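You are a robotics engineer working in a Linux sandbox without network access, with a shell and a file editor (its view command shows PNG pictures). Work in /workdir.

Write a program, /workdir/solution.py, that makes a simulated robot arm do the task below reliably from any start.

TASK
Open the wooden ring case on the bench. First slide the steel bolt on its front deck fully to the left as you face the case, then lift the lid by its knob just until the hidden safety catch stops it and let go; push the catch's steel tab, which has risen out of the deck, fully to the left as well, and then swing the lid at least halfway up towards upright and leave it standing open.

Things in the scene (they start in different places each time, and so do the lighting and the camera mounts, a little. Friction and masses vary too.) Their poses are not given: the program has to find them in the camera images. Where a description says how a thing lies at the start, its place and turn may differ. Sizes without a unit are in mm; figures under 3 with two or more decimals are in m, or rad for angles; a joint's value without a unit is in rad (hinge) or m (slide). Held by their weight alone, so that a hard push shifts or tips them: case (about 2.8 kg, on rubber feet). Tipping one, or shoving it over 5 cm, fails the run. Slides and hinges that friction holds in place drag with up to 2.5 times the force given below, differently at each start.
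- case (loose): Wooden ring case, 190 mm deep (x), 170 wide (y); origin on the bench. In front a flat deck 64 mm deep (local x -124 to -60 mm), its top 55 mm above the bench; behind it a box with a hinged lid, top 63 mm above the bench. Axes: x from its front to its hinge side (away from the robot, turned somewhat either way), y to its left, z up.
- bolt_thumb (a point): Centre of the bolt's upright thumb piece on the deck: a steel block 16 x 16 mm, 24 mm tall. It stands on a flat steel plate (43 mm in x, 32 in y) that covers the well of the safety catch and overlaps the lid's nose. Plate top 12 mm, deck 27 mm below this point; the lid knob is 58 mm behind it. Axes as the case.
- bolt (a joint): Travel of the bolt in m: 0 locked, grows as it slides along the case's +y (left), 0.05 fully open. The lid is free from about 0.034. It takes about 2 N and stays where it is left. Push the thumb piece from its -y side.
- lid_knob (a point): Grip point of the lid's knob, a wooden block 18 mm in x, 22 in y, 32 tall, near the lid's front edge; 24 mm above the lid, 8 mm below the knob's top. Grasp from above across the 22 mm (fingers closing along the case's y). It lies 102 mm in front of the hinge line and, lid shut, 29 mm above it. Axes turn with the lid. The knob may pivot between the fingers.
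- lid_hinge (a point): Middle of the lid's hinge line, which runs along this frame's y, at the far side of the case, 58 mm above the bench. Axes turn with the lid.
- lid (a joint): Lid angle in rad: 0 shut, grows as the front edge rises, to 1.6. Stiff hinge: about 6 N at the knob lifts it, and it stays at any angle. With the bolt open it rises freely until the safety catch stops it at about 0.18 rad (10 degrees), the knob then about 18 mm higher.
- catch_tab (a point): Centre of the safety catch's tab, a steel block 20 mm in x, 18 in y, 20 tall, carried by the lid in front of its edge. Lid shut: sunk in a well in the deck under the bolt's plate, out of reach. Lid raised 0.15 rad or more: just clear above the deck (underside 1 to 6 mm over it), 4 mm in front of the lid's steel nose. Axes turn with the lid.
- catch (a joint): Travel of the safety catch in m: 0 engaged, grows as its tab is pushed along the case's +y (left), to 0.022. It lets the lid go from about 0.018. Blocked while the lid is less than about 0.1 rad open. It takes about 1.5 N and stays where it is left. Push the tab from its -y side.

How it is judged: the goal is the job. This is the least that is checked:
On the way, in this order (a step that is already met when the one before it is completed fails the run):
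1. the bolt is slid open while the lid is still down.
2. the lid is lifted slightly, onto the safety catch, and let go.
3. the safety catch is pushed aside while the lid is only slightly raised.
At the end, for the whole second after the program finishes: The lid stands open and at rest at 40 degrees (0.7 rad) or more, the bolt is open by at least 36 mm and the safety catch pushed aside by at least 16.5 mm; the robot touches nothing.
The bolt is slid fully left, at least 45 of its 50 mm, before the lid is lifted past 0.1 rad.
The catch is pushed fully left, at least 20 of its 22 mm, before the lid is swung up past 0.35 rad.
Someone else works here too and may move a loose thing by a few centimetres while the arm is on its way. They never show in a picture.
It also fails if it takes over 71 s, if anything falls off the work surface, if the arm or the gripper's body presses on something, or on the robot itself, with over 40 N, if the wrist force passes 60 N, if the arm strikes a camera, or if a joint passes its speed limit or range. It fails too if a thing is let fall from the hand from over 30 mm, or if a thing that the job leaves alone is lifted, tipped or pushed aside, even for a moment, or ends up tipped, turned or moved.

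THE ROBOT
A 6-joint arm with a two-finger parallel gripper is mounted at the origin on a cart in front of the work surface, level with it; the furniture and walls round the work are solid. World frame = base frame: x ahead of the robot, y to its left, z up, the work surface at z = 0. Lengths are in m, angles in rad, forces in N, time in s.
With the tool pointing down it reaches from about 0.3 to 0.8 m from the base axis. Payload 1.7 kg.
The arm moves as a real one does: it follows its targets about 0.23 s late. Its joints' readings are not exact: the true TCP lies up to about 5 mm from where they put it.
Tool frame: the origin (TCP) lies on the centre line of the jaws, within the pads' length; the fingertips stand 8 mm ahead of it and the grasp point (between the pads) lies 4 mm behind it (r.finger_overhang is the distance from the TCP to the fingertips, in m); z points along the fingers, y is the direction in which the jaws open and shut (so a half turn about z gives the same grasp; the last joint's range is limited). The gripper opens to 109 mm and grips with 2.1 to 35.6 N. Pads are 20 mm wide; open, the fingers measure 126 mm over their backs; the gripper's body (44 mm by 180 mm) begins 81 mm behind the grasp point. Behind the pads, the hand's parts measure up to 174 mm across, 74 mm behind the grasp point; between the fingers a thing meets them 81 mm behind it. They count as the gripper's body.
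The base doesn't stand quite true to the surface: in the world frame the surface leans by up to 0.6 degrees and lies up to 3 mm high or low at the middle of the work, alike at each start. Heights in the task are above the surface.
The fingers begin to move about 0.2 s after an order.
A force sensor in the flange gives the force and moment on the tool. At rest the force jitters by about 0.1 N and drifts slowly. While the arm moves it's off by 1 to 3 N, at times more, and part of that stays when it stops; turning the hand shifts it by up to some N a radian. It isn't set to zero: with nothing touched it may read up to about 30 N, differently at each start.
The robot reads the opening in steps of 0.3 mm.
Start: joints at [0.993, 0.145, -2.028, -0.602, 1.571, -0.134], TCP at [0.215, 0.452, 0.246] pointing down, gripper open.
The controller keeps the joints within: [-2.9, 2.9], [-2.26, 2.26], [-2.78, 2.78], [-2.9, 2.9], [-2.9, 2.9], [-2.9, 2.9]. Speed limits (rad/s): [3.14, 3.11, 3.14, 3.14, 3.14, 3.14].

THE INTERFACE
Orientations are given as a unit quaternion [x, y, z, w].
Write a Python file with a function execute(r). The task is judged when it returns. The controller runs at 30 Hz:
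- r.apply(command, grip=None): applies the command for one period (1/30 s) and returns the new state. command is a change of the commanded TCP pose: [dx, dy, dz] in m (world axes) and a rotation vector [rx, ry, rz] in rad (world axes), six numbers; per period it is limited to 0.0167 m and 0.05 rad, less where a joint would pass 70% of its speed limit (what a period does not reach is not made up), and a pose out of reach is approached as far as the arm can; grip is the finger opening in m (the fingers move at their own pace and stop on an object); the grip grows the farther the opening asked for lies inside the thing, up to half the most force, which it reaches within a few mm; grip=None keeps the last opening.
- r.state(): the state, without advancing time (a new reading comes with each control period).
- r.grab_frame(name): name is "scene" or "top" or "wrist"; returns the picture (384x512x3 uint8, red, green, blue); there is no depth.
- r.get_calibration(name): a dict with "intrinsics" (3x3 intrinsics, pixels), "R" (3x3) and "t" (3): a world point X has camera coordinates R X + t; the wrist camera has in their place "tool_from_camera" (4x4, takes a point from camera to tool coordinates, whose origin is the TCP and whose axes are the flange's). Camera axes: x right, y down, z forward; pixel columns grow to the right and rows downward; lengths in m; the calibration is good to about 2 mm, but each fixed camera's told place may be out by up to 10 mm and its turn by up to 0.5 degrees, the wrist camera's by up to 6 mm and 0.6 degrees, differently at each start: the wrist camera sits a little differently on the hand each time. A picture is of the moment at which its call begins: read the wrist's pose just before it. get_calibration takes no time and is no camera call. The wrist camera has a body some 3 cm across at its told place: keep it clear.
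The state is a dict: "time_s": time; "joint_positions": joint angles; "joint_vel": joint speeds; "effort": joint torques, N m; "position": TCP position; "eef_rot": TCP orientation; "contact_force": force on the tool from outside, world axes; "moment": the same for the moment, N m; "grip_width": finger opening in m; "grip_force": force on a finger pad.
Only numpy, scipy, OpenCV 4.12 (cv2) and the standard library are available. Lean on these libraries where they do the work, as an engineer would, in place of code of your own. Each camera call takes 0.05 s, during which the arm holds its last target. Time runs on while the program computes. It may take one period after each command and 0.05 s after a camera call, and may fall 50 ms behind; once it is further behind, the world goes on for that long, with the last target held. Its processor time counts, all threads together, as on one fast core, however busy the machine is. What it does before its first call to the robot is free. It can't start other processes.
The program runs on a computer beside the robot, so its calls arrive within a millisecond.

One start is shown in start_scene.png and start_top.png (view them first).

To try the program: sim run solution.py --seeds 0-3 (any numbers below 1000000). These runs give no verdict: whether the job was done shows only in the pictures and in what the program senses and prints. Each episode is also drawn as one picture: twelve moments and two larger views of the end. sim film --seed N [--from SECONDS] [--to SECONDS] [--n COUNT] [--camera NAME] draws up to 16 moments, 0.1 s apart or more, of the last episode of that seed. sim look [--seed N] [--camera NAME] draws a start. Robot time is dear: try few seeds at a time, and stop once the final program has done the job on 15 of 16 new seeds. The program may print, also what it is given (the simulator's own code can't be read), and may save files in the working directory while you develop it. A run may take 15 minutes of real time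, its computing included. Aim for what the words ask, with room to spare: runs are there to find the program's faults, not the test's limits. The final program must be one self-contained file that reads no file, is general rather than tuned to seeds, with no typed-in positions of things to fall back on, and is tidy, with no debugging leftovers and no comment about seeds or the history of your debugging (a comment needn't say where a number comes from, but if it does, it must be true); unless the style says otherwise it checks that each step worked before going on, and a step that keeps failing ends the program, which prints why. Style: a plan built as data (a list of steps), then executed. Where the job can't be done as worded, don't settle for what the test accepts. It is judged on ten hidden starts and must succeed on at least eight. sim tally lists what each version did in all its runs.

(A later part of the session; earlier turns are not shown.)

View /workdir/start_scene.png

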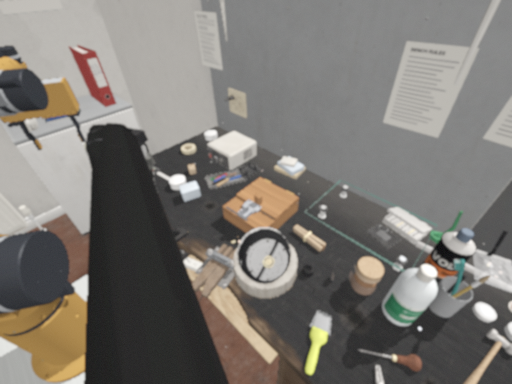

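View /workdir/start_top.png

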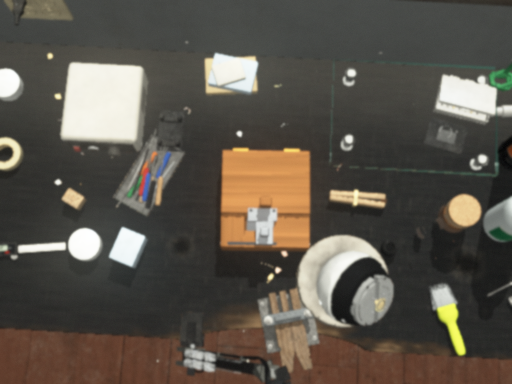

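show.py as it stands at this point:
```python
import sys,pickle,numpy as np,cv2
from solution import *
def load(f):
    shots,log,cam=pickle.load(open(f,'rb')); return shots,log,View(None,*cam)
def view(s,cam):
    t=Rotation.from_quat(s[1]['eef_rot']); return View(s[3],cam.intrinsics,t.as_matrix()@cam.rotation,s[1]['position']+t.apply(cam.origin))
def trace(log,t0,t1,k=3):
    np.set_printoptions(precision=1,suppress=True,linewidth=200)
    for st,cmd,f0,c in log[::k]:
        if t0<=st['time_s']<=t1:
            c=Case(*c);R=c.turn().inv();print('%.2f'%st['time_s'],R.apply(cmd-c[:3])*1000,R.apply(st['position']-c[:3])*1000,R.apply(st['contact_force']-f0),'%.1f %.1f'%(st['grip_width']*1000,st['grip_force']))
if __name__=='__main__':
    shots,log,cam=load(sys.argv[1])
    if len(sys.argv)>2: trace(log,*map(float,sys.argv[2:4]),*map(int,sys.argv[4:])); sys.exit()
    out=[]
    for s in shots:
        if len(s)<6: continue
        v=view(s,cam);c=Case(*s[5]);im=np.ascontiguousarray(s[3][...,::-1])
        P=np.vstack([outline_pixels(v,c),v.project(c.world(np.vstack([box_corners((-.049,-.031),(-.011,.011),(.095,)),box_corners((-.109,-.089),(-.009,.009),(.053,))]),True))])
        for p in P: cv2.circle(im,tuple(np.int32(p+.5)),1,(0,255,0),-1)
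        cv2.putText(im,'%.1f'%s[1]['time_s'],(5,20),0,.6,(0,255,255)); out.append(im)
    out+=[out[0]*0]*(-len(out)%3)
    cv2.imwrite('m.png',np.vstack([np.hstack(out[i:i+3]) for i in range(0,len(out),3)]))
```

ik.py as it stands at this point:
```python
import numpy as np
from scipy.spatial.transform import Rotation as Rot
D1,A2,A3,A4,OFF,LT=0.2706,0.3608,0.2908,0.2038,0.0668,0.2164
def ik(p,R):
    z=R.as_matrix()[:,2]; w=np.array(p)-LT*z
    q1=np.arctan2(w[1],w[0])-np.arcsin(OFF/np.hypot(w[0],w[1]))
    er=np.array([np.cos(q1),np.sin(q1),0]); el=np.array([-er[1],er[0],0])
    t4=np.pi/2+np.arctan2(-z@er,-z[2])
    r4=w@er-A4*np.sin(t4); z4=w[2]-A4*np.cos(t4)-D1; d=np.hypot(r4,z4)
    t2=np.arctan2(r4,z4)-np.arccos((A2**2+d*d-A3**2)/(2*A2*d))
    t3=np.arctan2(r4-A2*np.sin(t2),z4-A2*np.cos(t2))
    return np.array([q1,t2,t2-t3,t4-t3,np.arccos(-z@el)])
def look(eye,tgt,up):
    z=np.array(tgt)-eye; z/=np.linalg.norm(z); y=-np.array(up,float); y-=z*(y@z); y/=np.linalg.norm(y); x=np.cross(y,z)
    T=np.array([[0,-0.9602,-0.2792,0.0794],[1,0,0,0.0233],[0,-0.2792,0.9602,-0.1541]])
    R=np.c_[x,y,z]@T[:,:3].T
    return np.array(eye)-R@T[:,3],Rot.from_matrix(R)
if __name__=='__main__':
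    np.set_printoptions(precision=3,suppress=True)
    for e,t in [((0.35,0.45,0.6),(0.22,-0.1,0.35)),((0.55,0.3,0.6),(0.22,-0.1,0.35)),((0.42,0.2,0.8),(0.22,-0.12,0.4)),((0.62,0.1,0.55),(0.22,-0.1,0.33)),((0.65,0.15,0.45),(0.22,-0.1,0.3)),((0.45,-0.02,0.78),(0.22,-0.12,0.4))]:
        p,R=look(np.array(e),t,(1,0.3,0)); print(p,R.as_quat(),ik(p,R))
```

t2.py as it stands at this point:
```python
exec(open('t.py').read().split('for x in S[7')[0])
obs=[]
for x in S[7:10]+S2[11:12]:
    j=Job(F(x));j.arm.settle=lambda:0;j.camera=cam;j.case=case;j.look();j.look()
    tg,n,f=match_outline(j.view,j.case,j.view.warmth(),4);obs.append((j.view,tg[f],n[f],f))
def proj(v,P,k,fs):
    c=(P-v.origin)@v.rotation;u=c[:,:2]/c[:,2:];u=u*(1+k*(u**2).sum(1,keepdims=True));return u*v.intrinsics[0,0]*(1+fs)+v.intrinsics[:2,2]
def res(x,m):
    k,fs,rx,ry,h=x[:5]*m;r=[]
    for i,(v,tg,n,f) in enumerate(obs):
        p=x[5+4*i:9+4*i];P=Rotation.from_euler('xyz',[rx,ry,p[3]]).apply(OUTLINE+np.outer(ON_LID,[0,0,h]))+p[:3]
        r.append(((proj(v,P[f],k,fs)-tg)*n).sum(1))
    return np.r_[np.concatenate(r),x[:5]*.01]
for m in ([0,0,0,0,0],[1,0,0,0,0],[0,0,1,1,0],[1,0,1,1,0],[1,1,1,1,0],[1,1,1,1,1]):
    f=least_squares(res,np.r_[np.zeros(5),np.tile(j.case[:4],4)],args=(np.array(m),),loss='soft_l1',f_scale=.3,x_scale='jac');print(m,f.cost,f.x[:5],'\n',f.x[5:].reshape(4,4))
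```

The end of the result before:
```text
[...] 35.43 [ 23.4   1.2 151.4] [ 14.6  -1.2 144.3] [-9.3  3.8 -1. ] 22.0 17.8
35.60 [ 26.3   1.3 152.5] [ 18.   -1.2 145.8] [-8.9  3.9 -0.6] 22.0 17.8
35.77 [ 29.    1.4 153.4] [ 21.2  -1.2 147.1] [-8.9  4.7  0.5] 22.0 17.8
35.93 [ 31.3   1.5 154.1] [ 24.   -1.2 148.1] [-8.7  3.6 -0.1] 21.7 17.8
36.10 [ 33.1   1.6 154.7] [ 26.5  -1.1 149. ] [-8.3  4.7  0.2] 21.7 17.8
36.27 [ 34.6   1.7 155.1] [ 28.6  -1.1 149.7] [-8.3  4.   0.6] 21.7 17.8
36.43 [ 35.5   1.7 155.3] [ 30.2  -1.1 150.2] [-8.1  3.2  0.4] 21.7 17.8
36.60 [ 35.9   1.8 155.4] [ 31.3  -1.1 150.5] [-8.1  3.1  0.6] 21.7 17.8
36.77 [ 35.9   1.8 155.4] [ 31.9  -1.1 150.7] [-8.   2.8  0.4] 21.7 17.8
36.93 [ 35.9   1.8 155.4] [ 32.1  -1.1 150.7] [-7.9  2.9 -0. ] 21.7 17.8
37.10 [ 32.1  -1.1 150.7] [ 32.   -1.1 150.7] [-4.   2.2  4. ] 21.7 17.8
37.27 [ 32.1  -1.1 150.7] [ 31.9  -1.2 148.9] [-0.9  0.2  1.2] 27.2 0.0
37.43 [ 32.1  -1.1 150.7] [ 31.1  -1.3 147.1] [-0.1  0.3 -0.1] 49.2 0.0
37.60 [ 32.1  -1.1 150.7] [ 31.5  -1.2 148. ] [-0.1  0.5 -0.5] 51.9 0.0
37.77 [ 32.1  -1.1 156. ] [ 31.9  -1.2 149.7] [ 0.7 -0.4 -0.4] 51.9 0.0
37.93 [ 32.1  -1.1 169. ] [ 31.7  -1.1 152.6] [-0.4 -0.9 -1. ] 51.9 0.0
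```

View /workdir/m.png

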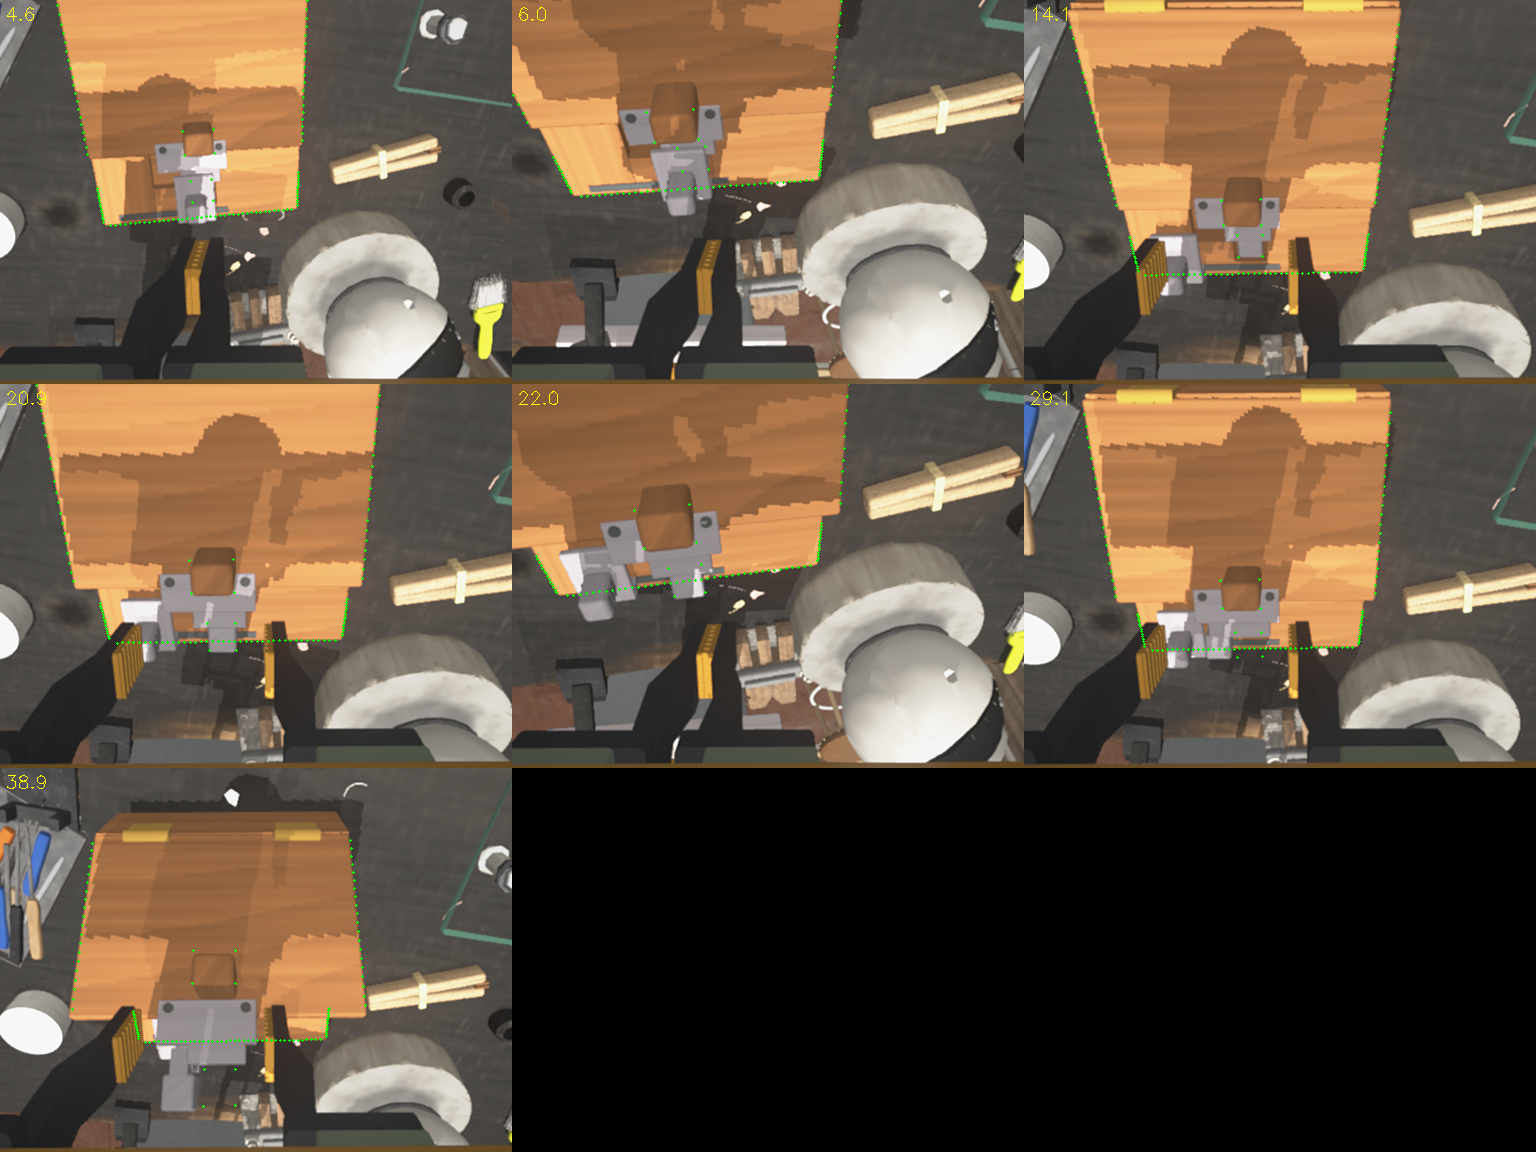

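```bash
cd /workdir; cat > t2.py <<'E'
from show import *
import ik
np.set_printoptions(precision=1,suppress=True,linewidth=200)
shots,log,cam=load('d/run_638_174.pkl')
R=None
for st,cmd,f0,c in log[::3]:
    if 16.4<st['time_s']<19.7:
        R=R or Rotation.from_quat(st['eef_rot'])
        print('%.2f'%st['time_s'],(ik.ik(cmd,R)-st['joint_positions'][:5])*1000,st['joint_vel']*1000,st['effort'])
for p in ([.614,-.033,.352],[.641,-.051,.193],[.60,-.06,.3],[.57,-.05,0],[.66,-.08,0]):
    c=Case(p[0],p[1],-.004,p[2],.18);print(p)
    ct=c.world(np.subtract(CATCH.contact,(0,.007,0)),True)
    def f(pi,ro):
        t=c.hand(pi,ro);ax=t.apply(UP);return 1000*lamp_clearance(ct-ax*.016/ax[2]-t.apply(LEADING_CORNER),t)[0]
    print(np.array([[f(pi,ro) for pi in (.3,.4,.5,.55,.6,.7)] for ro in (0,.15,.3,.45,.55,.65)]))
E
python3 t2.py
```

```text
16.48 [-0.3 -0.5  1.   1.5 -0.1] [-4.1  0.2  0.9  0.   6.7 -0. ] [ -5.3 -23.    7.9  -5.2  -0.6  -0.5]
16.58 [-0.3 -0.5  1.   1.5 -0.1] [ 1.5  0.3 -0.5 -0.1 -0.3  0.3] [ -5.3 -22.9   7.8  -5.3  -1.   -0.5]
16.68 [-0.3 -0.5  1.   1.5 -0.1] [-0.7 -0.4 -0.   1.7  0.6  0.2] [ -5.2 -22.7   8.   -5.1  -0.9  -0.5]
16.78 [-0.1 -1.6  3.7  5.3  0. ] [ 0.  -0.  -0.4 -1.1 -0.8 -0.5] [ -5.3 -23.    8.1  -5.2  -1.1  -0.6]
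16.88 [ 0.2 -2.6  6.5  9.2  0.1] [ 0.1 -0.7 -0.2 -0.3  1.2  0.7] [ -4.8 -24.6  10.3  -4.2  -1.2  -0.5]
16.98 [ 0.5 -3.7  9.3 13.   0.2] [ 0.6 -0.1  1.   0.6 -0.1 -0.6] [ -4.2 -27.5  13.9  -2.2  -1.4  -0.5]
17.08 [ 0.8 -4.7 11.7 16.1  0.2] [-0.8  1.8 23.3 42.4 -0.1 -0. ] [ -3.3 -31.3  17.1  -0.4  -1.5  -0.3]
17.18 [ 1.  -5.9 11.2 14.4  0.2] [-0.2  1.7 32.2 53.7  0.7 -0.7] [ -2.5 -35.6  17.1  -0.6  -1.5  -0.2]
17.28 [ 1.2 -6.9 11.4 14.   0.2] [-0.1 -0.2 25.  40.3  1.4  0.2] [ -2.1 -38.1  17.7  -0.7  -1.4  -0.2]
17.38 [ 1.4 -7.9 11.7 13.8  0.3] [ 0.   0.4 26.5 40.8  0.3 -0.3] [ -1.6 -40.4  18.1  -0.8  -1.5  -0. ]
17.48 [ 1.7 -8.9 12.  13.6  0.3] [ 0.3 -0.2 25.8 40.2  1.2  0.4] [ -1.2 -42.9  18.4  -0.9  -1.4   0.1]
17.58 [ 1.9 -9.8 12.2 13.4  0.3] [-0.   0.1 25.7 39.9  1.2  0.9] [ -0.6 -45.5  18.5  -1.   -1.4   0.2]
17.68 [  2.2 -10.8  12.5  13.1   0.3] [ 0.3  0.3 27.3 41.9 -0.2 -1.2] [ -0.1 -48.   18.8  -1.1  -1.4   0.2]
17.78 [  2.5 -11.7  12.7  12.8   0.4] [ 0.4 -6.7 26.  42.4  0.6  0.3] [  0.5 -49.1  19.1  -1.3  -1.4   0.3]
17.88 [  2.9 -11.6  13.   12.4   0.3] [  0.6 -11.2  25.5  42.6   1.8   0.8] [  1.1 -48.1  19.4  -1.4  -1.4   0.4]
17.98 [  3.2 -11.5  13.3  12.    0.4] [ 4.3 -9.5 27.  41.7 -6.3 -0.2] [  1.2 -47.9  19.7  -1.5  -1.4   0.5]
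18.08 [  3.3 -11.5  13.5  11.8   0.8] [ 2.1 -9.3 26.4 41.5 -0.5  1.2] [  1.6 -48.   20.1  -1.8  -1.2   0.6]
18.18 [  3.4 -11.4  13.8  11.5   0.9] [ 1.9 -9.4 27.3 40.3 -1.  -0.2] [  1.8 -48.1  20.2  -2.   -1.3   0.7]
18.28 [  3.5 -11.4  14.   11.3   1.1] [ 1.9 -9.5 27.7 40.5 -0.7  3.8] [  2.  -48.1  20.3  -2.   -1.1   0.6]
18.38 [  3.5 -11.2  14.   10.9   1.3] [  3.8 -18.5  38.4  51.9  -4.1  12.7] [  2.9 -50.6  21.3  -2.1  -1.2   0.7]
18.48 [ 3.  -8.9 12.5  9.6  1.7] [  8.  -39.9  48.9  47.1  -4.2   9.1] [  3.8 -48.9  21.7  -2.7  -1.1   0.5]
18.58 [ 2.3 -5.5  9.7  8.1  2. ] [  8.6 -34.8  47.4  38.3  -2.9   7. ] [  4.5 -46.8  21.7  -2.8  -0.8   0.6]
18.68 [ 1.6 -3.1  7.   6.9  2.3] [  6.4 -20.7  36.3  27.2  -1.7   5.1] [  5.1 -46.4  21.3  -2.7  -0.5   0.6]
18.78 [ 1.3 -2.8  6.4  6.2  2.5] [ 1.   1.1 12.2 17.7  0.5  3.3] [  6.7 -50.1  22.9  -2.7  -0.3   0.6]
18.88 [ 1.2 -3.2  6.6  5.7  2.4] [ 4.7 -0.1 14.1 33.1  1.3  1.8] [  6.8 -52.6  24.1  -2.8   0.1   0.7]
18.98 [ -1.3  -1.8  -6.9 -10.9   1.8] [ 5.7 -0.2  2.4  5.4 -0.3  0.1] [  5.9 -54.9  24.3  -3.6   0.1   0.6]
19.08 [ -1.4  -1.8  -6.9 -10.9   1.9] [-0.7  0.1  0.6 -0.9 -0.4  0.4] [  4.7 -55.2  18.4  -6.5   0.3   0.4]
19.18 [-1.4 -0.6 -7.6 -7.2  1.6] [  -1.3  -39.    -1.9 -199.4   -1.6   -0.6] [  3.7 -48.9  13.6  -5.5   0.5   0.1]
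19.28 [-1.4  3.6 -7.5  0.5  1.5] [ -0.9 -28.3   2.6  -2.7   9.2  -0. ] [  2.9 -37.6   9.3  -5.2   0.4  -0.1]
19.38 [-1.4  4.1 -6.7  0.4  1.2] [ -0.5  -0.8 -27.7  -0.3   1.7  -0.3] [  1.9 -36.    7.6  -5.5   0.3  -0.4]
19.48 [-1.4  4.1 -3.5  0.5  1.1] [  0.3   0.6 -29.8 -15.9   1.3  -0.2] [  1.  -31.2   8.5  -5.5   0.5  -0.4]
19.58 [-1.4  3.7 -1.4  2.3  1. ] [  0.2   0.1 -12.9  -0.5   1.3   0.5] [  0.  -26.5   8.4  -5.3   0.4  -0.7]
19.68 [-1.4 -1.8  2.7 10.9  0.9] [-0.2 -0.1 -5.6  0.2 -0.2 -3. ] [ -0.9 -23.2   8.3  -5.    0.4  -0.6]
[0.614, -0.033, 0.352]
[[-16.  -12.5  -1.2   3.6   7.7  10.5]
 [-16.  -16.   -7.   -1.1   4.2  12.3]
 [-16.   -9.1  -0.8   2.7   6.6  14.4]
 [-17.2  -2.7   6.7  10.3  13.4  19. ]
 [-14.9  -2.   11.6  15.2  18.2  22.9]
 [-11.7   0.7  13.6  19.7  22.7  26.9]]
[0.641, -0.051, 0.193]
[[-13.7  -1.9   7.4  10.    7.4   0.2]
 [-16.   -7.3   3.5   7.8  11.1   5.7]
 [-13.   -6.1   3.2   7.7  11.5  11.7]
 [ -3.3   3.5   9.2  12.5  15.6  17.4]
 [  3.1   9.7  14.7  17.1  19.5  21.1]
 [  5.5  15.5  20.3  22.1  23.9  24.5]]
[0.6, -0.06, 0.3]
[[-16.3 -16.   -5.9  -0.6   4.1   9.8]
 [-16.  -16.  -14.1  -7.8  -2.    7.1]
 [-20.7 -16.  -15.4 -11.7  -6.4   4.3]
 [-22.  -15.7  -7.6  -4.   -0.7   6.2]
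 [-22.  -15.9  -2.7   1.    4.2   9.5]
 [-22.  -12.6   0.6   5.7   8.9  13.5]]
[0.57, -0.05, 0]
[[-20.5 -16.  -16.  -10.9  -4.    6.9]
 [-22.  -16.  -16.  -13.2  -6.    5.7]
 [-22.  -16.  -11.4  -8.6  -4.3   6.2]
 [-18.1  -6.2   0.4   2.9   5.   11.4]
 [-16.   -1.    8.2  10.4  12.   16.2]
 [ -8.4   5.6  15.7  17.5  18.7  21.3]]
[0.66, -0.08, 0]
[[ -6.5   4.2   0.9  -1.   -2.3  -8.3]
 [ -9.5   1.7   8.7   6.2   2.6  -6.6]
 [-11.4   0.1   8.8   8.2   5.   -3.1]
 [ -3.4   3.4  10.5  12.    9.2   2.8]
 [  3.8   8.5  13.9  15.   12.4   7. ]
 [ 10.7  14.3  18.   18.1  15.8  11. ]]
```

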